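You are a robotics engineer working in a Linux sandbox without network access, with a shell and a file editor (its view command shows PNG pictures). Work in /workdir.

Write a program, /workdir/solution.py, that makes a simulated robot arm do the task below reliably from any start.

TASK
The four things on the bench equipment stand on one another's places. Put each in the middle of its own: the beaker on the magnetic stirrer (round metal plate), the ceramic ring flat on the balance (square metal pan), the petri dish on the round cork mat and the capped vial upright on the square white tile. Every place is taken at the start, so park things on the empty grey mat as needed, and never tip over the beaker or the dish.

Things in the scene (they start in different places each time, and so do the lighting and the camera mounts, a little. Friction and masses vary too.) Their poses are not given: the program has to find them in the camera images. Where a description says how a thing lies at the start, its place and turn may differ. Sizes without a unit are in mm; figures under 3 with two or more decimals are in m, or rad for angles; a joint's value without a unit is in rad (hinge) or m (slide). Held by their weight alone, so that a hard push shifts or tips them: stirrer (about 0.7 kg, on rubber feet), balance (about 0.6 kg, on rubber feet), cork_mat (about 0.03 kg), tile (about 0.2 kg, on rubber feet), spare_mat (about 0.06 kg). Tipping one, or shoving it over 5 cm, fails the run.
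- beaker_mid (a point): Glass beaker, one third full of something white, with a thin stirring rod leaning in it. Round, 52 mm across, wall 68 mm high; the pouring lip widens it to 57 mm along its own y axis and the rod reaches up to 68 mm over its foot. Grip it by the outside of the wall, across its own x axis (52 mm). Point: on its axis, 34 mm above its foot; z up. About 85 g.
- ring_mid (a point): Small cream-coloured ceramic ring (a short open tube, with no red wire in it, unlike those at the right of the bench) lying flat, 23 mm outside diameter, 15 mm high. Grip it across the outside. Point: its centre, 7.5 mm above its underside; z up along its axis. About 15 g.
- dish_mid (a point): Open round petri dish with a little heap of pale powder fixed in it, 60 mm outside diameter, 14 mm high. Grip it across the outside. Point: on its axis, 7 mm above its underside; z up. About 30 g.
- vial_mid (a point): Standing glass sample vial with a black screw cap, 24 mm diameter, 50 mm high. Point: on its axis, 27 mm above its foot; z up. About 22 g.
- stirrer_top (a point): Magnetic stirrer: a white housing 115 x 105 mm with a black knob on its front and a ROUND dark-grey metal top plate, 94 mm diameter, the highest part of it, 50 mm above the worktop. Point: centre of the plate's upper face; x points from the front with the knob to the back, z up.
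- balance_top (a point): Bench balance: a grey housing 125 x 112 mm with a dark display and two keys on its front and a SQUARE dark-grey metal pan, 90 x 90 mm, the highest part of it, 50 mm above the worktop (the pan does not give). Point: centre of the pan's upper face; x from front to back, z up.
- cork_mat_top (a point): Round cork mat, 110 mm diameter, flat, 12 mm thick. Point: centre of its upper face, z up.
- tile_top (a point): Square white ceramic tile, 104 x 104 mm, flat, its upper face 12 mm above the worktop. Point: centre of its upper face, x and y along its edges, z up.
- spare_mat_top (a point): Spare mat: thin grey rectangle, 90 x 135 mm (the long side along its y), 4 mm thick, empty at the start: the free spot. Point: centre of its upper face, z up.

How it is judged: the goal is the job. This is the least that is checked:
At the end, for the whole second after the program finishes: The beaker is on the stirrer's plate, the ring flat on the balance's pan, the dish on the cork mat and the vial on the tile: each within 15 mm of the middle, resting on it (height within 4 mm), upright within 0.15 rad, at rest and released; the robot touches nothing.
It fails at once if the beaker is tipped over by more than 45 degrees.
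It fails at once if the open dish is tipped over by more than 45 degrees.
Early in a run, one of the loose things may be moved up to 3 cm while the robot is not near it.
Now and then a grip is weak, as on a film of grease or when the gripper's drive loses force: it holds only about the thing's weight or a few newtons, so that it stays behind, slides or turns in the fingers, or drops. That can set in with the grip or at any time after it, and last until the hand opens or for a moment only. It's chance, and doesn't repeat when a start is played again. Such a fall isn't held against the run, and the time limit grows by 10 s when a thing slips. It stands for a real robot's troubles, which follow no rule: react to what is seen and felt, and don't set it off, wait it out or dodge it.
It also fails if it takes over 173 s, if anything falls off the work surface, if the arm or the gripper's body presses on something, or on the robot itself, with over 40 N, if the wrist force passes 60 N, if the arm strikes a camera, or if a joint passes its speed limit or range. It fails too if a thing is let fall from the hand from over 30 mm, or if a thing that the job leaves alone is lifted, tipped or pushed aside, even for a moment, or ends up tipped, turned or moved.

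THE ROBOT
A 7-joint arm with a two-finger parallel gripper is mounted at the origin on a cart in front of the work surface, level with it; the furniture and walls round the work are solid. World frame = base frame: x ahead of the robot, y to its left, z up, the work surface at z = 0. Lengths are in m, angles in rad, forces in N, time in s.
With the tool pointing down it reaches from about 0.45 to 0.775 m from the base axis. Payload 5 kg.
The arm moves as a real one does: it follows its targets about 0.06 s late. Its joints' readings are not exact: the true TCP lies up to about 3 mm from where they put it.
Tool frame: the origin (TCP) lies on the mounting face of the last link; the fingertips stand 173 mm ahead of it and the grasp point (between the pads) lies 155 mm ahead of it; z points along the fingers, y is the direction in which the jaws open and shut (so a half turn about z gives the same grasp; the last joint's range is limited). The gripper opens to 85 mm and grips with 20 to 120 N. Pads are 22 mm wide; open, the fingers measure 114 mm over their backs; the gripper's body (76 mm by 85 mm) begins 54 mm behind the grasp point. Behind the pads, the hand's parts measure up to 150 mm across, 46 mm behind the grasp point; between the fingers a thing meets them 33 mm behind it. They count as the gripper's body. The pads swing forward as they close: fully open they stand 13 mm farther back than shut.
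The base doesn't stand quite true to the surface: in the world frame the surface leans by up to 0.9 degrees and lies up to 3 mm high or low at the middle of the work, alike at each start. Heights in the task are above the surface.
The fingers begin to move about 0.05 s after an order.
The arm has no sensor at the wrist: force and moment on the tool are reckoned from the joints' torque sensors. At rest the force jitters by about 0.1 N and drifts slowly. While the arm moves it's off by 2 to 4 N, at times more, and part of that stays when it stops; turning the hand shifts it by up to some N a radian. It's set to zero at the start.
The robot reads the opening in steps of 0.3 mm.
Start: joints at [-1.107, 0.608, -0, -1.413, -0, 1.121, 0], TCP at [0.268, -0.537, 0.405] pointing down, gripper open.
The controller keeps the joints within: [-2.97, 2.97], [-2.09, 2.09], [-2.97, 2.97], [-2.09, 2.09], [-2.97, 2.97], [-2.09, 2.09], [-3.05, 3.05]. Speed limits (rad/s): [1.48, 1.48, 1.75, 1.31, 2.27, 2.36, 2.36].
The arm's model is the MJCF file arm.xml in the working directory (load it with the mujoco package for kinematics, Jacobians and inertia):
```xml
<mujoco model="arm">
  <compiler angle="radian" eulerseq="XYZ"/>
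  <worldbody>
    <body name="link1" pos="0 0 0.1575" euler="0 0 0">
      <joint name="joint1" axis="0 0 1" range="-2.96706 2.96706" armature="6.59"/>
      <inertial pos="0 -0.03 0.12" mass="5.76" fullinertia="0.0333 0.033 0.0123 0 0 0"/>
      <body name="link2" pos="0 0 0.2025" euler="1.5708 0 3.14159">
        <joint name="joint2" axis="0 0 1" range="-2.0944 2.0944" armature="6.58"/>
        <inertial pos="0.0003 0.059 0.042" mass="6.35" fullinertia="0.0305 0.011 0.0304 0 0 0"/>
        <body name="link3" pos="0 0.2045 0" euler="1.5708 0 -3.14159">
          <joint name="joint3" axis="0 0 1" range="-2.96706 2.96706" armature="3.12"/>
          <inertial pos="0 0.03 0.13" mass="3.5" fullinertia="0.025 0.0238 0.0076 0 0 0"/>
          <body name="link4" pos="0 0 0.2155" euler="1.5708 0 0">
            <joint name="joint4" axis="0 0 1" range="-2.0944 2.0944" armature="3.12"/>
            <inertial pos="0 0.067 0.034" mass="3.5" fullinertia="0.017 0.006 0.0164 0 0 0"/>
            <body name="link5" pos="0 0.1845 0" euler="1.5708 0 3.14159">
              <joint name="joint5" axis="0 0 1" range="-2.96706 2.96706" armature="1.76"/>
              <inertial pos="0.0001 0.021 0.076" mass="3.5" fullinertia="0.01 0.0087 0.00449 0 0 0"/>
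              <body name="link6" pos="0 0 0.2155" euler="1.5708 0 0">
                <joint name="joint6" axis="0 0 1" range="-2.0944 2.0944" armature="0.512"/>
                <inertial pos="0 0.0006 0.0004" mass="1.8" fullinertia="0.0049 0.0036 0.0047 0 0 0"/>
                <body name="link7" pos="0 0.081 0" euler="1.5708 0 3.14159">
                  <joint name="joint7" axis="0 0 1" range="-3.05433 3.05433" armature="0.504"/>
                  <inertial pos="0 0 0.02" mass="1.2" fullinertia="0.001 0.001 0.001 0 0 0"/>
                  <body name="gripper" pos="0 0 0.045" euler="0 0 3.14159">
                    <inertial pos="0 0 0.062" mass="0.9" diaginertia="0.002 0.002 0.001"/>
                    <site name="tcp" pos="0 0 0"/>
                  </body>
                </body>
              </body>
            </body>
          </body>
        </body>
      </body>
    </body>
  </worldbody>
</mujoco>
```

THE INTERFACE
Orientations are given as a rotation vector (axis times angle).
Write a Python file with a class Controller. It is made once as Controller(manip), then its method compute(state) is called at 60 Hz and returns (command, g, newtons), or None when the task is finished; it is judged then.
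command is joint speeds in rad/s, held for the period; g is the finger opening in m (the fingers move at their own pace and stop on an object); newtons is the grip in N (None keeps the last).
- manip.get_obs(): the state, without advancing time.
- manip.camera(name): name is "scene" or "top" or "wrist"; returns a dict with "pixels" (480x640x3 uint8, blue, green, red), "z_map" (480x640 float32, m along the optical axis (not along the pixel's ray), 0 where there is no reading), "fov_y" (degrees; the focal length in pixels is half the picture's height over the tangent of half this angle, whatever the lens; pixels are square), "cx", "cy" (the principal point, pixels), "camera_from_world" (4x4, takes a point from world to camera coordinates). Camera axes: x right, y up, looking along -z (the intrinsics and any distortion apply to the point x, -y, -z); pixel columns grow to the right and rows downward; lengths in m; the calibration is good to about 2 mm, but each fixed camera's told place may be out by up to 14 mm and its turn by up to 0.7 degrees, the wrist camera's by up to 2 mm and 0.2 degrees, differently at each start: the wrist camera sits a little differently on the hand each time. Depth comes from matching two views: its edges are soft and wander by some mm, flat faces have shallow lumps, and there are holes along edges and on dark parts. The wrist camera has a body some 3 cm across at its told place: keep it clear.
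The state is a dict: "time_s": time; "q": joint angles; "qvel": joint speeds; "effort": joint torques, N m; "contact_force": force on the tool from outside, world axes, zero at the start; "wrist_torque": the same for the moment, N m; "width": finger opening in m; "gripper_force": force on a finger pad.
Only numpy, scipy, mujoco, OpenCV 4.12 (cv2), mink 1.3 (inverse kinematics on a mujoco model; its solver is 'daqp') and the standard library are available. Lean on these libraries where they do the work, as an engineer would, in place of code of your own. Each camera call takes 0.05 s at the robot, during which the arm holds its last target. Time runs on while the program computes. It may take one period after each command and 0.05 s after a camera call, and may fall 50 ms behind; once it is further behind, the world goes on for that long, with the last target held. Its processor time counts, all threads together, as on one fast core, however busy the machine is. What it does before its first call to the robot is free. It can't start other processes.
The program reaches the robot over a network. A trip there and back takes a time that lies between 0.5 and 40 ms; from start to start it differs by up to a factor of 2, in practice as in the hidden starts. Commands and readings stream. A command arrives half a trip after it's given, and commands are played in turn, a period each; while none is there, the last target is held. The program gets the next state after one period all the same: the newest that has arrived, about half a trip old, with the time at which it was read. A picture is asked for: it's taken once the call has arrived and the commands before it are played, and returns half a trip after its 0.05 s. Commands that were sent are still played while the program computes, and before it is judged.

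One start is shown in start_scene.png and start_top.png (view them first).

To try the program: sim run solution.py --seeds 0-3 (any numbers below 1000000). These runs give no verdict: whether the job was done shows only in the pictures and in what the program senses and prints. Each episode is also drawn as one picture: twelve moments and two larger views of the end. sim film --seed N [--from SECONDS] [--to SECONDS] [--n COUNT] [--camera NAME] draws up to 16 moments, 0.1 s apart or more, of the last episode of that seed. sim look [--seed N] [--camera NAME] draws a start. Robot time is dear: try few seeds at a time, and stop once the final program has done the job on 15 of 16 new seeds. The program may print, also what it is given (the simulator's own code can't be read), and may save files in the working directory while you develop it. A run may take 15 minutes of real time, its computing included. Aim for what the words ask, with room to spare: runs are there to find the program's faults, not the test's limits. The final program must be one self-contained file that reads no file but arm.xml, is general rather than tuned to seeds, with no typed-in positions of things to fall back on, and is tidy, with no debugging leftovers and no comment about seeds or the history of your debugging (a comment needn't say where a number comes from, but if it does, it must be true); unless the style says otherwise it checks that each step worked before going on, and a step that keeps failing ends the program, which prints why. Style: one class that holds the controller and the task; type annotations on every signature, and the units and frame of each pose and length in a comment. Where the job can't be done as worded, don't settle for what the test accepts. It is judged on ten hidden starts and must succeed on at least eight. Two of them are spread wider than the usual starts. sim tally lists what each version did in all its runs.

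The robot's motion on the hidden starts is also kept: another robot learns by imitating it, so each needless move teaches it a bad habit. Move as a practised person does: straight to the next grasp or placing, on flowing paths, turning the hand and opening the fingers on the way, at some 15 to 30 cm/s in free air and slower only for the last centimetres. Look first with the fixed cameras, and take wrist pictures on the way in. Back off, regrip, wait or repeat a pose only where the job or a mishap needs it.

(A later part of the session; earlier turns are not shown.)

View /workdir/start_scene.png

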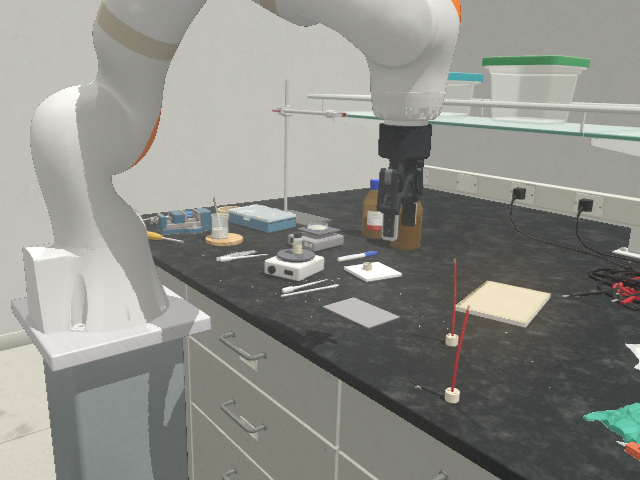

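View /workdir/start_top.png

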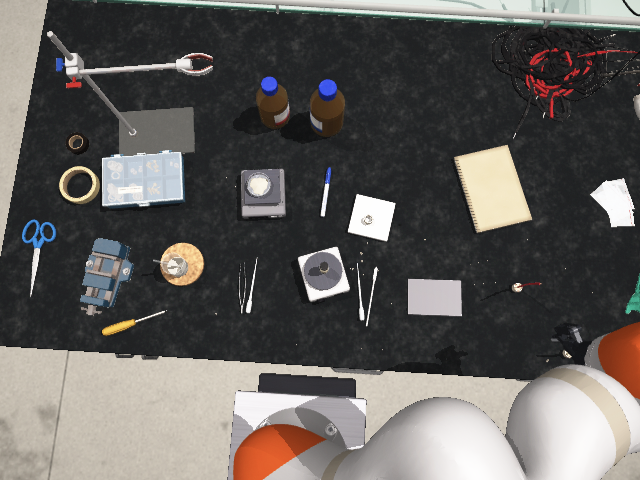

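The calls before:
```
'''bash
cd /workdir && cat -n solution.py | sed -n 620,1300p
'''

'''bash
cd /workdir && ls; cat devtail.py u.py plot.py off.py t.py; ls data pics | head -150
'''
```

```text
   620	        start, posts = self.pose, self._obstacles(name)
   621	        across = goal[:2] - start[:2]
   622	        span = np.linalg.norm(across)
   623	        bow = self._bow(start, goal)
   624	        path, lift = self._arch_over(goal, entry, bow, posts)
   625	        if lift > 0.03 and span > 0.2:  # something tall is in the way: going round may be shorter
   626	            for side in (0.05, -0.05, 0.1, -0.1):
   627	                aside = bow + np.r_[-across[1], across[0], 0, 0, 0, 0] * side / span
   628	                if NEAREST < np.linalg.norm(start[:2] + across / 2 + aside[:2]) < FARTHEST:
   629	                    other, _ = self._arch_over(goal, entry, aside, posts)
   630	                    path = other if len(other) < len(path) else path
   631	        return path
   632	
   633	    def _arch_over(self, goal: Array, entry: float, bow: Array,
   634	                   posts: Array) -> tuple[Array, float]:
   635	        """An arch, raised until it clears the obstacles, and by how much it was."""
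   636	        start = self.pose
   637	        span = np.linalg.norm(goal[:2] - start[:2])
   638	        lowest = np.array([self._leaving_height(), entry])  # z where the curving starts and ends
   639	        rise = min(0.03 if self.held else 0.04, 0.4 * span)
   640	        rises = rise * np.array([lowest[0] > start[2], entry < OVERHEAD])
   641	        if self.held and abs(goal[4] - start[4]) > 0.3:  # room for the thing to swing
   642	            lowest += np.linalg.norm(self.held_foot)
   643	        corner = min(0.12 / max(span, 1e-6), 0.5)  # the share of the span that a curve takes up
   644	        t = np.linspace(0, 1, 25)[:, None]
   645	        bezier = np.hstack([(1 - t) ** 2, 2 * t * (1 - t), t ** 2])
   646	        ends = lowest
   647	        for _ in range(20):
   648	            first, last = np.column_stack([[0, 1], ends + rises])  # [share of the span, z]
   649	            up = bezier @ [[0, ends[0]], first, first + corner * (last - first)]
   650	            down = bezier @ [last + corner * (first - last), last, [1, ends[1]]]
   651	            share, z = np.vstack([[0, start[2]], up, np.linspace(up[-1], down[0], 49)[1:-1],
   652	                                  down, [1, goal[2]]]).T
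   653	            path = start + np.outer(share, goal - start) + np.outer(4 * share * (1 - share), bow)
   654	            path[:, 2] = z
   655	            path[:, 5] = np.interp(share, [0.02, 0.3], [start[5], goal[5]])
   656	            between = np.flatnonzero(np.minimum(share, 1 - share) * span > 0.025)[::2]
   657	            depth = self._intrusion(path[between], posts, MARGIN) if len(between) else np.zeros(1)
   658	            if depth.max() < 0.002:
   659	                break
   660	            worst = share[between[depth.argmax()]]
   661	            lift = np.clip(depth.max(), 0.008, 0.02) * np.array([1 - worst, worst])
   662	            ends = np.maximum(np.minimum(ends + lift, OVERHEAD - rises), ends)
   663	        return self._resample(path)[0], float(np.max(ends - lowest))
   664	
   665	    @staticmethod
   666	    def _look_index(path: Array, distance: float) -> int:
   667	        """Where on a path its end is within `distance`, and not hidden behind the fingers."""
   668	        ahead = path[-1, :3] - path[:, :3]
   669	        outward = ahead[:, 0] * np.cos(path[:, 3]) + ahead[:, 1] * np.sin(path[:, 3])
   670	        aside = np.linalg.norm(ahead[:, :2], axis=1)
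   671	        return int(np.argmax((aside - ahead[:, 2] < distance) & (outward > -0.008)
   672	                             & (aside <= max(aside[0] / 2, 0.02))))
   673	
   674	    @staticmethod
   675	    def _bend(path: Array, goal: Array, entry: float) -> Array:
   676	        """Steer the rest of a path over to a corrected `goal` before it sinks below z = `entry`."""
   677	        marks = np.r_[0, np.cumsum(np.linalg.norm(np.diff(path[:, :3], axis=0), axis=1))]
   678	        whole = max(marks[-1], 1e-6)
   679	        early = max(whole - (entry - goal[2]), whole / 4)
   680	        spans = [early, early, whole, (early + whole) / 2, early, early]
   681	        t = np.minimum(marks[:, None] / spans, 1)
   682	        bent = np.vstack([path + t * t * (3 - 2 * t) * (goal - path[-1]), goal])
   683	        bent[:, 3] = np.clip(bent[:, 3], *sorted(bent[[0, -1], 3]))  # no turning to and fro
   684	        return bent
   685	
   686	    def _obstacles(self, without: str) -> Array:
   687	        """Everything on the bench but one thing."""
   688	        posts = [[*pose[:3], HOUSING_RADIUS if place in HOUSED else 0.06]
   689	                 for place, pose in self.places.items()]
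   690	        posts += [[*pose[:2], self._top(name, pose), DIAMETER[name] / 2 + 0.008]
   691	                  for name, pose in self.things.items() if name != without]
   692	        return np.vstack([posts, self.clutter])
   693	
   694	    def _intrusion(self, poses: Array, posts: Array, margin: float) -> Array:
   695	        """For each hand pose, how deep obstacles reach into a margin round the hand's parts."""
   696	        balls = np.array(HAND_BALLS)
   697	        centres = np.tile(balls[:, :3], (len(poses), 1, 1))
   698	        centres[:, :2, 1] += np.outer(poses[:, 5] / 2, [1, -1])
   699	        rotations = self._rotation(poses)
   700	        centres = poses[:, None, :3] + centres @ rotations.transpose(0, 2, 1)
   701	        radii, bottoms = balls[:, 3], centres[..., 2] - balls[:, 3]
   702	        if self.held:
   703	            radius = DIAMETER[self.held] / 2
   704	            foot = poses[:, :3] + rotations @ self.held_foot
   705	            sag = (HEIGHT[self.held] - GRIP_AT[self.held]) / 3  # in case it slides
   706	            sag += radius * np.linalg.norm((rotations @ self.held_axis)[:, :2], axis=1)
   707	            centres = np.concatenate([centres, foot[:, None]], axis=1)
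   708	            radii, bottoms = np.r_[radii, radius], np.column_stack([bottoms, foot[:, 2] - sag])
   709	        near = np.all((posts[:, :2] > centres[..., :2].min(axis=(0, 1)) - 0.12)
   710	                      & (posts[:, :2] < centres[..., :2].max(axis=(0, 1)) + 0.12), axis=1)
   711	        x, y, top, radius = posts[near & (posts[:, 2] > bottoms.min() - margin)].T
   712	        apart = np.sqrt((centres[..., :1] - x) ** 2 + (centres[..., 1:2] - y) ** 2)
   713	        depth = np.minimum(radii[:, None] + radius - apart, top - bottoms[..., None]) + margin
   714	        return depth.max(axis=2, initial=0).sum(axis=1)
   715	
   716	    # ---------------------------------------------------------------- pictures
   717	
   718	    def _picture(self, camera: str) -> Picture:
   719	        """A picture, to which are added "focal" (pixels), "points" (a world point or NaN for each
   720	        pixel) and "bench" (the worktop as z = bench . [x, y, 1])."""
   721	        picture = dict(self.manip.camera(camera))
   722	        depth = np.where(picture["z_map"] > 0, picture["z_map"], np.float32(np.nan))
   723	        rows, columns = depth.shape
   724	        focal = rows / 2 / np.tan(np.radians(picture["fov_y"]) / 2)
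   725	        right = np.float32((np.arange(columns) - picture["cx"]) / focal)
   726	        up = np.float32((picture["cy"] - np.arange(rows)[:, None]) / focal)
   727	        points = cv2.transform(cv2.merge([right * depth, up * depth, -depth]),
   728	                               np.linalg.inv(picture["camera_from_world"])[:3])
   729	        x, y, z = np.float64(points[::8, ::8].reshape(-1, 3).T)
   730	        design, bench = np.column_stack([x, y, np.ones_like(x)]), np.zeros(3)
   731	        for tolerance in (0.03, 0.012, 0.006, 0.004, 0.003, 0.002):
   732	            flat = (np.abs(design @ bench - z) < tolerance) & (np.hypot(x, y) < 0.95)
   733	            bench = np.linalg.lstsq(design[flat], z[flat], rcond=None)[0]
   734	        return {**picture, "focal": focal, "points": points, "bench": bench}
   735	
   736	    def _wrist_picture(self) -> Picture:
   737	        """A wrist picture without the hand's own points; "hand" is its 4x4 pose at the tip."""
   738	        picture = self._picture("wrist")
   739	        from_world = self.mount @ picture["camera_from_world"]
   740	        x, y, z = cv2.split(cv2.transform(picture["points"], from_world[:3]))
   741	        fingers = (z < 0.002) & (np.abs(y) > self.state["width"] / 2 - 0.002)
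   742	        own = (fingers | (z < -0.055)) & (np.abs(x) < 0.022) & (np.abs(y) < 0.085)
   743	        picture["points"][cv2.dilate(np.uint8(own), np.ones((5, 5))) > 0] = np.nan
   744	        return {**picture, "hand": np.linalg.inv(from_world)}
   745	
   746	    @staticmethod
   747	    def _bench(picture: Picture, x: Array, y: Array) -> Array:
   748	        """The worktop's z at (x, y), as a picture shows it."""
   749	        return picture["bench"][0] * x + picture["bench"][1] * y + picture["bench"][2]
   750	
   751	    def _heights(self, picture: Picture) -> Array:
   752	        """Each pixel's height above the worktop; 0 where there is no reading."""
   753	        x, y, z = cv2.split(picture["points"])
   754	        return np.nan_to_num(np.float32(z - self._bench(picture, x, y)))
   755	
   756	    @staticmethod
   757	    def _sample(picture: Picture, image: Array, x: Array, y: Array, z: Array) -> Array:
   758	        """An image's values where the world points (x, y, z) appear in the picture."""
   759	        right, up, back = (row[0] * x + row[1] * y + row[2] * z + row[3]
   760	                           for row in picture["camera_from_world"][:3])
   761	        columns = picture["cx"] - picture["focal"] * right / back
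   762	        rows = picture["cy"] + picture["focal"] * up / back
   763	        return cv2.remap(np.float32(image), np.float32(columns), np.float32(rows), cv2.INTER_LINEAR)
   764	
   765	    @staticmethod
   766	    def _in_reach(x: Array, y: Array) -> Array:
   767	        """Whether positions are on the part of the worktop where the arm can work."""
   768	        return (np.hypot(x, y) > REACH[0]) & (np.hypot(x, y) < REACH[1]) & (x > BENCH_EDGE)
   769	
   770	    @staticmethod
   771	    def _grid(middle: Array, half: float, cell: float) -> Array:
   772	        """The x and y of the cells of a square round xy `middle`."""
   773	        return np.mgrid[-half:half:cell, -half:half:cell] + middle[:2, None, None]
   774	
   775	    @staticmethod
   776	    def _outside(x: Array, y: Array, outline: tuple[float, ...], yaw: float) -> Array:
   777	        """How far offsets (x, y) from an outline's middle lie outside it; negative inside."""
   778	        if len(outline) == 1:
   779	            return np.hypot(x, y) - outline[0] / 2
   780	        cos, sin = np.cos(yaw), np.sin(yaw)
   781	        return np.maximum(np.abs(cos * x + sin * y) - outline[0] / 2,
   782	                          np.abs(cos * y - sin * x) - outline[1] / 2)
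   783	
   784	    def _match(self, feature: Array, grid: Array, allowed: Array, outline: tuple[float, ...],
   785	               yaws: Array, bands: tuple[float, float]) -> tuple[float, Array]:
   786	        """Find the outline with the most of a feature just inside and the least just outside.
   787	
   788	        `grid` holds the x and y of the feature's cells, `allowed` marks those where the middle may
   789	        lie, and `bands` are the widths compared. Returns the contrast and [x, y, yaw].
   790	        """
   791	        cell = grid[0, 1, 0] - grid[0, 0, 0]
   792	        half = int((np.linalg.norm(outline) / 2 + 1.5 * bands[1]) / cell) + 1
   793	        x, y = np.mgrid[-half:half + 1, -half:half + 1] * cell
   794	        left, top, width, height = cv2.boundingRect(np.uint8(allowed))
   795	        window = np.s_[top:top + height, left:left + width]
   796	        padded = np.pad(np.float32(feature), half)
   797	        padded = padded[top:top + height + 2 * half, left:left + width + 2 * half]
   798	        found = []
   799	        for yaw in yaws if len(outline) == 2 else [0.0]:
   800	            beyond = self._outside(x, y, outline, yaw)
   801	            inner, outer = (beyond <= 0) & (beyond > -bands[0]), (beyond > 0) & (beyond < bands[1])
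   802	            kernel = np.float32(inner / inner.sum() - outer / outer.sum())
   803	            scores = cv2.matchTemplate(padded, kernel, cv2.TM_CCORR)
   804	            best = np.where(allowed[window], scores, -np.inf).argmax()
   805	            found.append((scores.flat[best], grid[0][window].flat[best],
   806	                          grid[1][window].flat[best], yaw))
   807	        score, *pose = max(found)
   808	        return float(score), np.array(pose)
   809	
   810	    @staticmethod
   811	    def _posts(points: Array, cell: float) -> Array:
   812	        """Obstacles that stand for the highest of some points in each cell of a grid."""
   813	        points = points[np.argsort(-points[:, 2])]
   814	        highest = np.unique(np.round(points[:, :2] / cell) @ [10000, 1], return_index=True)[1]
   815	        return np.column_stack([points[highest], np.full(len(highest), cell)])
   816	
   817	    # ---------------------------------------------------------------- the top camera
   818	
   819	    def _survey(self) -> bool:
   820	        """Find the places, what stands on each, and the clutter. Returns False if it cannot."""
   821	        wrist, top = self._picture("wrist"), self._picture("top")
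   822	        hand = self.arm.get_transform_frame_to_world("tip", "site").as_matrix()
   823	        self.mount = np.linalg.inv(wrist["camera_from_world"] @ hand)
   824	        heights = cv2.medianBlur(self._heights(top), 3)
   825	        if not self._find_places(top, heights):
   826	            return False
   827	        self.first_view = top
   828	        self.first_places = {place: pose.copy() for place, pose in self.places.items()}
   829	        self.parking = self._find_parking(top)
   830	        self._find_things(top, heights)
   831	        value = top["pixels"].max(axis=2)
   832	        broad = cv2.morphologyEx(np.uint8(value > 2.5 * np.percentile(value, 30)), cv2.MORPH_OPEN,
   833	                                 np.ones((5, 5))) > 0
   834	        wires = self._heights(wrist)  # the top camera misses these, but they stand by the hand
   835	        self.clutter = np.vstack([
   836	            self._find_clutter(top, heights, (heights > 0.02) | (broad & (heights > -0.01))),
   837	            self._find_clutter(wrist, wires, wires > 0.02)])
   838	        return True
   839	
   840	    def _find_places(self, picture: Picture, heights: Array) -> bool:
   841	        """Match each place's outline against its height or colour in the top picture."""
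   842	        grid = np.mgrid[0.15:0.92:0.003, -0.66:0.66:0.003]
   843	        ground = self._bench(picture, *grid)
   844	        allowed = self._in_reach(*grid)
   845	        hue, saturation, value = cv2.split(cv2.cvtColor(picture["pixels"], cv2.COLOR_BGR2HSV))
< truncated lines 227-360 >
... LEVEL[other]
   980	        x, y, z, yaw = self.places[place]
   981	        grid = self._grid(self.places[place], 0.13, 0.0015)
   982	        depths = np.ascontiguousarray(picture["points"][..., 2])
   983	        seen = self._sample(picture, depths, *grid, z)
   984	        face = self._outside(grid[0] - x, grid[1] - y, OUTLINE[place], yaw) < -0.005
   985	        for tolerance in (0.004, 0.0015):
   986	            level = face & (np.abs(seen - z) < tolerance)
   987	            if level.sum() < 300:
   988	                return
   989	            z = float(np.median(seen[level]))
   990	        above = self._sample(picture, depths, *grid, z) - z
   991	        step = min(LEVEL[place] / 2, 0.003)
   992	        feature = np.float32(np.abs(above) < step) - (above <= -step)  # 0 where it is hidden
   993	        score, found = self._match(feature, grid, np.hypot(grid[0] - x, grid[1] - y) < 0.06,
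   994	                                   OUTLINE[place], yaw + np.radians(np.arange(-9, 10, 3)),
   995	                                   (0.006, 0.006))
   996	        self._say(f"  DBG {place} {score:.2f} {np.round(1000*(np.insert(found,2,z)-self.places[place])[:3],1)}")
   997	        if score < 0.7:
   998	            return
   999	        if not self.measured:  # the top camera is out by about as much everywhere
  1000	            for pose in (*self.places.values(), *self.things.values()):
  1001	                pose[:2] += found[:2] - [x, y]
  1002	        self.places[place] = np.insert(found, 2, z)
  1003	        self.measured.add(place)
  1004	
  1005	    def _place_under(self, point: Array) -> Optional[str]:
  1006	        for place, (x, y, _, yaw) in self.places.items():
  1007	            if self._outside(point[0] - x, point[1] - y, OUTLINE[place], yaw) < 0:
  1008	                return place
  1009	        return None
  1010	
  1011	    def _ground(self, picture: Picture, points: Array) -> Array:
  1012	        """The z of the worktop, housing or place beneath each of some points."""
  1013	        x, y, z = points.T
  1014	        ground = self._bench(picture, x, y)
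  1015	        for place, (middle_x, middle_y, level, yaw) in self.places.items():
  1016	            dx, dy = x - middle_x, y - middle_y
  1017	            if np.min(dx * dx + dy * dy, initial=1) > 0.01:
  1018	                continue
  1019	            if place in HOUSED:
  1020	                ground[(np.hypot(dx, dy) < HOUSING_RADIUS + 0.008)
  1021	                       & (z > level - 0.016)] = level - 0.008
  1022	            ground[self._outside(dx, dy, OUTLINE[place], yaw) < 0.003] = level
  1023	        return ground
  1024	
  1025	    @staticmethod
  1026	    def _crop(picture: Picture, middle: Array, half: float) -> Array:
  1027	        """The points of a picture in a square round xy `middle`."""
  1028	        x, y, _ = cv2.split(picture["points"])
  1029	        inside = (np.abs(x - float(middle[0])) < half) & (np.abs(y - float(middle[1])) < half)
  1030	        return picture["points"][inside]
  1031	
  1032	    @staticmethod
  1033	    def _off_surface(name: str, points: Array, foot: Array, axis: Array) -> Array:
  1034	        """The distance of points from the surface of a thing with this foot and axis."""
  1035	        offsets = points - foot
  1036	        along = offsets @ axis
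  1037	        radius = np.sqrt(np.maximum(np.sum(offsets ** 2, axis=1) - along ** 2, 0))
  1038	        corners = np.array(PROFILE[name]) @ [0.001, 0.001j]  # radius + i height
  1039	        starts, sides = corners[:-1], np.diff(corners)
  1040	        relative = (radius + 1j * along)[:, None] - starts
  1041	        return np.abs(relative - np.clip((relative / sides).real, 0, 1) * sides).min(axis=1)
  1042	
  1043	    def _fit_shape(self, name: str, points: Array, guess: Array) -> tuple[float, Array]:
  1044	        """Fit a thing's pose to the points round a guess. Returns the share that fit, and it."""
  1045	        axis, half = self._axis(guess), HEIGHT[name] / 2
  1046	        middle = guess[:3] + half * axis
  1047	        points = points[np.linalg.norm(points - middle, axis=1)
  1048	                        < np.hypot(half, DIAMETER[name] / 2) + 0.008]
  1049	        if len(points) < 60:
  1050	            return 0.0, guess
  1051	        points = points[np.linspace(0, len(points) - 1, min(len(points), 300), dtype=int)]
  1052	        sideways = null_space([axis]).T
  1053	
  1054	        def foot_and_axis(change: Array) -> tuple[Array, Array]:
  1055	            turned = axis + change[3:] @ sideways / 25
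  1056	            turned /= np.linalg.norm(turned)
  1057	            return middle + change[:3] / 1000 - half * turned, turned
  1058	
  1059	        def misfit(change: Array) -> Array:  # mm
  1060	            return 1000 * self._off_surface(name, points, *foot_and_axis(change))
  1061	
  1062	        fit = least_squares(misfit, np.zeros(5), loss="cauchy", f_scale=1.0, ftol=3e-3, max_nfev=25)
  1063	        return float(np.mean(fit.fun < 1.5)), self._thing_pose(*foot_and_axis(fit.x))
  1064	
  1065	    def _guesses(self, name: str, points: Array, relief: Array, picture: Picture,
  1066	                 half: float) -> Generator[Array, None, None]:
  1067	        """Rough poses of a thing near its last one: upright first, then fallen over."""
  1068	        cell = 0.0015
  1069	        grid = self._grid(self.things[name], half + 0.04, cell)
  1070	        edges = [np.r_[row, row[-1] + cell] - cell / 2 for row in (grid[0, :, 0], grid[1, 0])]
  1071	        allowed = np.hypot(grid[0] - self.things[name][0], grid[1] - self.things[name][1]) < half
  1072	        height, diameter = HEIGHT[name], DIAMETER[name]
  1073	        shapes = [(0.0, max(height - 0.01, 0.007), height + 0.012, (RIM[name],), 0.004)]
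  1074	        if name == "dish":
  1075	            shapes.append((np.pi, 0.01, height + 0.012, (diameter,), 0.03))
  1076	        else:
  1077	            shapes.append((np.pi / 2, 0.72 * diameter, diameter + 0.012,
  1078	                           (height, 0.85 * diameter), 0.03))
  1079	        for tilt, low, high, outline, band in shapes:
  1080	            tops = points[(relief > low) & (relief < high)]
  1081	            filled = np.histogram2d(tops[:, 0], tops[:, 1], edges)[0] > 0
  1082	            score, (x, y, yaw) = self._match(filled, grid, allowed, outline,
  1083	                                             np.radians(np.arange(0, 180, 15)), (band, 0.006))
  1084	            self._say(f"  DBG {name} template {tilt:.1f} {score:.2f}")
  1085	            if score < 0.2:
  1086	                continue
  1087	            close = np.hypot(tops[:, 0] - x, tops[:, 1] - y) < max(outline) / 2
  1088	            top = np.percentile(tops[close, 2], 75)
  1089	            if not tilt:
  1090	                yield np.array([x, y, top - height + 0.001, 0, 0])
  1091	                continue
  1092	            if tilt == np.pi:
  1093	                yield np.array([x, y, top, 0, tilt])
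  1094	                continue
  1095	            along = np.array([np.cos(yaw), np.sin(yaw)]) * height / 2
  1096	            ends = np.array([[x, y] - 0.7 * along, [x, y] + 0.7 * along])
  1097	            first, second = self._sample(picture, picture["pixels"], *ends.T[:, None], top)[0]
  1098	            if first.sum() < second.sum():  # the pale end is the foot
  1099	                along, yaw = -along, yaw + np.pi
  1100	            yield np.r_[[x, y] - along, top - diameter / 2 + 0.001, yaw, tilt]
  1101	
  1102	    def _plausible(self, name: str, thing: Array, picture: Picture) -> bool:
  1103	        """Whether a fitted thing is in reach, resting on something, bare, and not seen through."""
  1104	        middle, bottom = self._middle(name, thing), self._bottom(name, thing)
  1105	        floors = np.r_[self._bench(picture, *middle[:2]),
  1106	                       self._ground(picture, np.array([[*middle[:2], bottom]]))]
  1107	        over = self._crop(picture, middle, 0.25 * DIAMETER[name])[:, 2]
  1108	        if (not self._in_reach(*middle[:2]) or np.abs(floors - bottom).min() > 0.005
  1109	                or len(over) < 10 or np.percentile(over, 90) > self._top(name, thing) + 0.003):
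  1110	            return False
  1111	        corners = np.array(PROFILE[name]) / 1000
  1112	        marks = np.r_[0, np.cumsum(np.linalg.norm(np.diff(corners, axis=0), axis=1))]
  1113	        radius, height = (np.interp(np.linspace(0, marks[-1], 30), marks, row) for row in corners.T)
  1114	        axis = self._axis(thing)
  1115	        angles = np.radians(np.arange(0, 360, 15))
  1116	        spokes = np.column_stack([np.cos(angles), np.sin(angles)]) @ null_space([axis]).T
  1117	        surface = thing[:3] + height[:, None, None] * axis + radius[:, None, None] * spokes
  1118	        backwards = picture["camera_from_world"][2]
  1119	        nearest = cv2.erode(picture["z_map"], np.ones((3, 3)))  # 0 beside a hole
  1120	        beyond = (self._sample(picture, nearest, *surface.transpose(2, 0, 1))
  1121	                  + surface @ backwards[:3] + backwards[3])
  1122	        return bool(np.mean(beyond > 0.003) < (0.25 if name == "beaker" else 0.1))
  1123	
  1124	    def _locate(self, name: str, picture: Picture, half: float) -> bool:
  1125	        """Find a thing within `half` of where it last was, and the place under it."""
  1126	        if self.stands_on[name]:
  1127	            self._refine_place(self.stands_on[name], picture)
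  1128	        points = self._crop(picture, self.things[name], half + 0.04)
  1129	        relief = points[:, 2] - self._ground(picture, points)
  1130	        own = relief > 0.004
  1131	        for other, pose in self.things.items():
  1132	            if other != name:
  1133	                own &= np.hypot(*(points[:, :2] - pose[:2]).T) > DIAMETER[other] / 2 + 0.004
  1134	        points, relief = points[own], relief[own]
  1135	        if name in self.missing:  # some of the clutter looks like a fallen thing
  1136	            own = np.isinf(KDTree(self.clutter[:, :2]).query(points[:, :2],
  1137	                                                             distance_upper_bound=0.025)[0])
  1138	            points, relief = points[own], relief[own]
  1139	        best, pose = GOOD_FIT[name], None
  1140	        for guess in self._guesses(name, points, relief, picture, half):
  1141	            low = 0.55 * DIAMETER[name] if guess[4] == np.pi / 2 else 0.2 * HEIGHT[name]
  1142	            score, fitted = self._fit_shape(name, points[relief > low], guess)
  1143	            self._say(f"  DBG {name} fit {score:.2f} {np.round(1000*(fitted-self.things[name])[:3],1)} tilt {fitted[4]:.2f}")
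  1144	            if score > best and self._plausible(name, fitted, picture):
  1145	                best, pose = score, fitted
  1146	                if fitted[4] < UPRIGHT[name]:
  1147	                    break
  1148	        if pose is None:
  1149	            return False
  1150	
  1151	        middle = self._middle(name, pose)
  1152	        if name == "ring" and pose[4] > np.pi / 2:
  1153	            pose = self._end_for_end(name, pose)
  1154	        if pose[4] < UPRIGHT[name]:
  1155	            pose = np.r_[middle - [0, 0, HEIGHT[name] / 2], self.things[name][3], 0]
  1156	        elif abs(pose[4] - np.pi / 2) < UPRIGHT[name]:
  1157	            pose[4] = np.pi / 2
  1158	            pose[:3] = middle - self._axis(pose) * HEIGHT[name] / 2
  1159	        bottom = self._bottom(name, pose)
  1160	        gap = bottom - self._ground(picture, np.r_[middle[:2], bottom][None])[0]
  1161	        if abs(gap) < 0.003:
  1162	            pose[2] -= gap
  1163	        if name == "beaker" and not pose[4]:
  1164	            offsets = points - pose[:3]
  1165	            rod = offsets[(offsets[:, 2] > 0.078) & (np.hypot(*offsets[:, :2].T) < 0.036)]
  1166	            if len(rod) > 10:
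  1167	                pose[3] = np.arctan2(np.median(rod[:, 1]), np.median(rod[:, 0])) + ROD_TO_LIP
  1168	        self.things[name] = pose
  1169	        self.stands_on[name] = self._place_under(middle)
  1170	        self.nearby = np.zeros((0, 4))
  1171	        if pose[4] or not self.stands_on[name]:
  1172	            self.nearby = self._find_nearby(name, picture)
  1173	        return True
  1174	
  1175	    def _find_nearby(self, name: str, picture: Picture) -> Array:
  1176	        """The obstacles round a thing, without its own points and those smeared off its edges."""
  1177	        pose = self.things[name]
  1178	        depth = cv2.medianBlur(picture["z_map"], 3)
  1179	        smeared = cv2.morphologyEx(depth, cv2.MORPH_GRADIENT, np.ones((3, 3))) > 0.004
  1180	        sharp = {"points": np.where(smeared[..., None], np.float32(np.nan), picture["points"])}
  1181	        points = self._crop(sharp, self._middle(name, pose), 0.1)[::3]
  1182	        points = points[points[:, 2] > self._bottom(name, pose) + 0.0025]
  1183	        apart = np.linalg.norm(np.cross(points - pose[:3], self._axis(pose)), axis=1)
  1184	        return self._posts(points[apart > DIAMETER[name] / 2 + 0.005], 0.005)
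  1185	
  1186	    def _check_grip(self, name: str, picture: Picture) -> None:
  1187	        """Measure how the held thing sits in the fingers, where it may have slid or turned."""
  1188	        tip, rotation = picture["hand"][:3, 3], picture["hand"][:3, :3]
  1189	        points = self._crop(picture, tip, 0.06)
  1190	        points = points[np.abs((points - tip) @ rotation[:, 1]) < 0.42 * DIAMETER[name]]
  1191	        points = points[points[:, 2] > self._ground(picture, points) + 0.004]
  1192	        expected = self._thing_pose(tip + rotation @ self.held_foot, rotation @ self.held_axis)
  1193	        best, pose = 0.45, expected
  1194	        depth = HEIGHT[name] - GRIP_AT[name]
  1195	        for slide, turn in itertools.product((0, 0.4 * depth, 0.8 * depth), (0, 0.6, -0.6)):
  1196	            turned = rotation @ Rotation.from_euler("y", turn).as_matrix()
  1197	            guess = self._thing_pose(tip + turned @ (self.held_foot - slide * self.held_axis),
  1198	                                     turned @ self.held_axis)
  1199	            score, fitted = self._fit_shape(name, points, guess)
  1200	            self._say(f"  DBG grip {name} {score:.2f} {np.round(1000*(fitted-expected)[:3]@rotation,1)} {np.arccos(min(1,self._axis(fitted)@self._axis(expected))):.2f}")
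  1201	            if score > best:
  1202	                best, pose = score, fitted
  1203	            if best > 0.65:
  1204	                break
  1205	        if self._axis(pose) @ self._axis(expected) > np.cos(UPRIGHT[name]):
  1206	            pose[:3] += (self._axis(pose) - self._axis(expected)) * HEIGHT[name] / 2
  1207	            pose[3:] = expected[3:]
  1208	        if pose[4] != expected[4] or abs(pose[2] - expected[2]) > 0.003:
  1209	            self._say(f"{name}: has slid or turned in the fingers")
  1210	        self._note_grip(tip, rotation, pose)
```

```text
a1.py
a2.py
a3.py
a4.py
a5.py
a6.py
a7.py
arm.xml
base.py
cap.py
chk.py
data
dev.py
devdrop.py
devshift.py
devtail.py
drop.sh
droptail.py
fp.py
m.png
m0.png
m1.png
m2.png
o1.txt
o2.txt
off.py
out.txt
pics
plot.py
shifttail.py
solution.py
start_scene.png
start_top.png
survey.py
t.py
t2.py
u.py

import pickle, os, time
_Base = Controller
class Controller(_Base):
    def __init__(s, m):
        super().__init__(m); s.log=[]; s.shots=[]; s.notes=[]
    def _picture(s, camera):
        p=super()._picture(camera)
        s.shots.append(dict(camera=camera,cam={k:p[k] for k in ('pixels','z_map','fov_y','cx','cy','camera_from_world')},t=s.state['time_s'],pose=s.pose.copy(),held=s.held,hf=s.held_foot.copy(),ha=s.held_axis.copy(),
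            places={k:v.copy() for k,v in s.places.items()},things={k:v.copy() for k,v in s.things.items()},on=dict(s.stands_on),width=s.state['width']))
        return p
    def _say(s,t):
        s.notes.append((s.state['time_s'],t)); super()._say(t)
    def compute(s, st):
        t=time.process_time()
        try: r=super().compute(st)
        except Exception:
            import traceback; traceback.print_exc(); r=None
        s.log.append(np.r_[st['time_s'],st['q'],s.pose,st['contact_force'],st['width'],st['gripper_force'],s.held is not None,s.speed,time.process_time()-t])
        if r is None:
            k=len([f for f in os.listdir('data') if f.startswith('r')]); print('dump',k)
            for h in s.shots:
                c=h['cam'];c['pixels']=cv2.imencode('.jpg',c['pixels'])[1];c['z_map']=cv2.imencode('.png',np.uint16(np.clip(c['z_map']*2e4,0,65535)))[1]
            pickle.dump(dict(log=np.array(s.log),shots=s.shots,notes=s.notes),open(f'data/r{k}.pkl','wb'))
        return r
import numpy as np, pickle, cv2
def cloud(c):
    z=c['z_map'];f=240/np.tan(np.radians(c['fov_y'])/2)
    v,u=np.mgrid[:480,:640]
    P=np.stack([(u-c['cx'])/f*z,-(v-c['cy'])/f*z,-z],-1)
    T=np.linalg.inv(c['camera_from_world'])
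    W=P@T[:3,:3].T+T[:3,3]
    W[z<=0]=np.nan
    return W
def hcol(h,lo=-0.02,hi=0.12):
    i=cv2.applyColorMap(np.uint8(np.clip(np.nan_to_num((h-lo)/(hi-lo)),0,1)*255),cv2.COLORMAP_TURBO); i[np.isnan(h)]=0
    return i

def load(k):
    d=pickle.load(open(f'data/r{k}.pkl','rb'))
    for h in d['shots']:
        c=h['cam']
        if c['pixels'].ndim<3: c['pixels']=cv2.imdecode(c['pixels'],1);c['z_map']=np.float32(cv2.imdecode(c['z_map'],-1))/2e4
    return d
import sys
from u import *
import mujoco
def plot(k,t0=0,t1=1e9,out='m.png'):
    d=load(k);L=d['log'];L=L[(L[:,0]>=t0)&(L[:,0]<=t1)];t=L[:,0]
    m=mujoco.MjModel.from_xml_path('arm.xml');D=mujoco.MjData(m);P=[]
    for q in L[:,1:8]:
        D.qpos[:]=q;mujoco.mj_kinematics(m,D);P.append(D.site_xpos[0]+.173*D.site_xmat[0].reshape(3,3)[:,2])
    P=np.array(P);v=np.r_[0,np.linalg.norm(np.diff(P,axis=0),axis=1)/np.maximum(np.diff(t),1/60)]
    rows=[('speed',[v,L[:,20]]),('z',[P[:,2],L[:,10]]),('yaw/pitch',[L[:,11],L[:,12]]),('F xyz',L[:,14:17].T),('width',[L[:,17],L[:,13]]),('gf',[L[:,18]]),('cpu',[np.minimum(L[:,21],.15)])]
    W=1900;im=np.full((190*len(rows),W,3),255,np.uint8)
    X=(t-t[0])/(t[-1]-t[0])*(W-70)+60
    for s in np.arange(np.ceil(t[0]),t[-1],1):
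        x=int(np.interp(s,t,X));cv2.line(im,(x,0),(x,len(im)),(225,225,225));cv2.putText(im,f'{s:.0f}',(x,10),0,.35,(0,0,0))
    for i,(n,ys) in enumerate(rows):
        lo,hi=np.min(ys),np.max(ys)+1e-9
        for y,c in zip(ys,[(200,0,0),(0,160,0),(0,0,220)]): cv2.polylines(im,[np.int32(np.c_[X,190*i+180-(y-lo)/(hi-lo)*165])],0,c,1,cv2.LINE_AA)
        for tx,yy in((f'{hi:.3f}',20),(n,95),(f'{lo:.3f}',182)): cv2.putText(im,tx,(0,190*i+yy),0,.4,(0,0,0))
    cv2.imwrite(out,im)
def shots(k,idx=None,out='m2.png',full=False):
    d=load(k);T=[]
    for i,s in enumerate(d['shots']):
        if (idx is None and s['camera']!='wrist') or (idx is not None and i not in idx): continue
        c=s['cam'];z=s['pose'][2];cr=np.s_[:,:] if full else np.s_[150:450,200:520]
        im=np.vstack([c['pixels'][cr],hcol(cloud(c)[...,2],*((-.01,.13) if full else (z-.1,z+.07)))[cr]]);cv2.putText(im,f"{i} {s['t']:.1f} {s['held']}",(3,14),0,.5,(0,255,255));T.append(im)
    n=min(3 if full else 6,len(T))
    while len(T)%n:T.append(T[0]*0)
    cv2.imwrite(out,np.vstack([np.hstack(T[i:i+n]) for i in range(0,len(T),n)]))
import pickle,time,numpy as np,importlib,solution as S
np.set_printoptions(precision=3,suppress=True,linewidth=200)
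class M:
    def __init__(s,d): s.d=d
    def camera(s,n): return s.d[n]
def make(k):
    d=pickle.load(open(f'data/s{k}.pkl','rb'));c=S.Controller(M(d));c.state=d['st'];c.arm.update(d['st']['q']);t=time.process_time();ok=c._survey();t=time.process_time()-t
    return c,ok,t
if __name__=='__main__':
  for k in range(12):
    c,ok,t=make(k);C=c.clutter
    print(k,ok,round(t,2),list(c.stands_on.values()),len(C),np.degrees(c.things['beaker'][3]).round(),C[(C[:,1]<-.42)&(C[:,0]<.6)&(C[:,2]>.1),:3].round(2).tolist())
  c,_,_=make(0);d=pickle.load(open('data/r0.pkl','rb'))
  names=['vial']*3+['ring']*3+['vial']*3+['dish']*3+['beaker']*3+['dish']*3;pl=['spare','balance','tile','spare','stirrer','cork']
  for i,s in enumerate(d['shots'][1:]):
    n=names[i];c.manip.d['wrist']=s['cam'];c.state={'width':s['width'],'time_s':s['t']};c.pose=s['pose'];t=time.process_time();p=c._wrist_picture();t1=time.process_time()
    if i%3==0: print('locate',c._locate(n,p,.06),c.things[n],len(c.nearby))
    elif i%3==1:
        c.held=n;c.held_foot=np.array([0,0,s['hang']]);c.held_axis=np.array([0,0,-1.]);c._refine_place(pl[i//3],p);c._check_grip(n,p)
    else: c._let_go(n);print('after',c._locate(n,p,.03),c._settled(n,pl[i//3]))
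    print('                              cpu',round(t1-t,3),round(time.process_time()-t1,3))
from off import *
for k in range(36):
    c,ok,t=make(k);C=c.clutter;B=C[(C[:,0]>.75)&(abs(C[:,1]-.06)<.16)&(C[:,2]>.15)]
    R=np.hypot(C[:,0],C[:,1]);odd=C[(R<.76)&(abs(C[:,1])<.44)&(C[:,0]<.6)]
    print(k,ok,(B[:,1]>.06).sum(),(B[:,1]<.06).sum(),B[:,2].max().round(3),odd[:,:3].round(2).tolist()[:6],len(odd))
data:
r0.pkl
r1.pkl
r10.pkl
r11.pkl
r12.pkl
r13.pkl
r14.pkl
r15.pkl
r16.pkl
r17.pkl
r18.pkl
r19.pkl
r2.pkl
r20.pkl
r21.pkl
r22.pkl
r23.pkl
r24.pkl
r3.pkl
r4.pkl
r5.pkl
r6.pkl
r7.pkl
r8.pkl
r9.pkl
s0.pkl
s1.pkl
s10.pkl
s11.pkl
s12.pkl
s13.pkl
s14.pkl
s15.pkl
s16.pkl
s17.pkl
s18.pkl
s19.pkl
s2.pkl
s20.pkl
s21.pkl
s22.pkl
s23.pkl
s24.pkl
s25.pkl
s26.pkl
s27.pkl
s28.pkl
s29.pkl
s3.pkl
s30.pkl
s31.pkl
s32.pkl
s33.pkl
s34.pkl
s35.pkl
s4.pkl
s5.pkl
s6.pkl
s7.pkl
s8.pkl
s9.pkl
v0.pkl
v1.pkl
v2.pkl

pics:
film_13_0.png
film_14_3.png
film_15_11.png
film_16_0.png
film_18_6.png
film_18_7.png
film_43_6.png
film_44_27.png
film_45_20.png
film_46_3.png
film_47_3.png
film_53_12.png
film_53_13.png
film_53_14.png
film_53_15.png
film_53_16.png
film_53_17.png
film_54_33.png
film_55_21.png
film_56_6.png
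film_57_5.png
film_58_6.png
film_59_5.png
film_67_40.png
film_67_41.png
film_67_42.png
film_67_43.png
film_67_44.png
film_67_45.png
film_67_46.png
film_67_47.png
look_1.png
look_2.png
look_3.png
look_4.png
look_5.png
look_6.png
part_0_3.png
part_1_21.png
part_2_5.png
```

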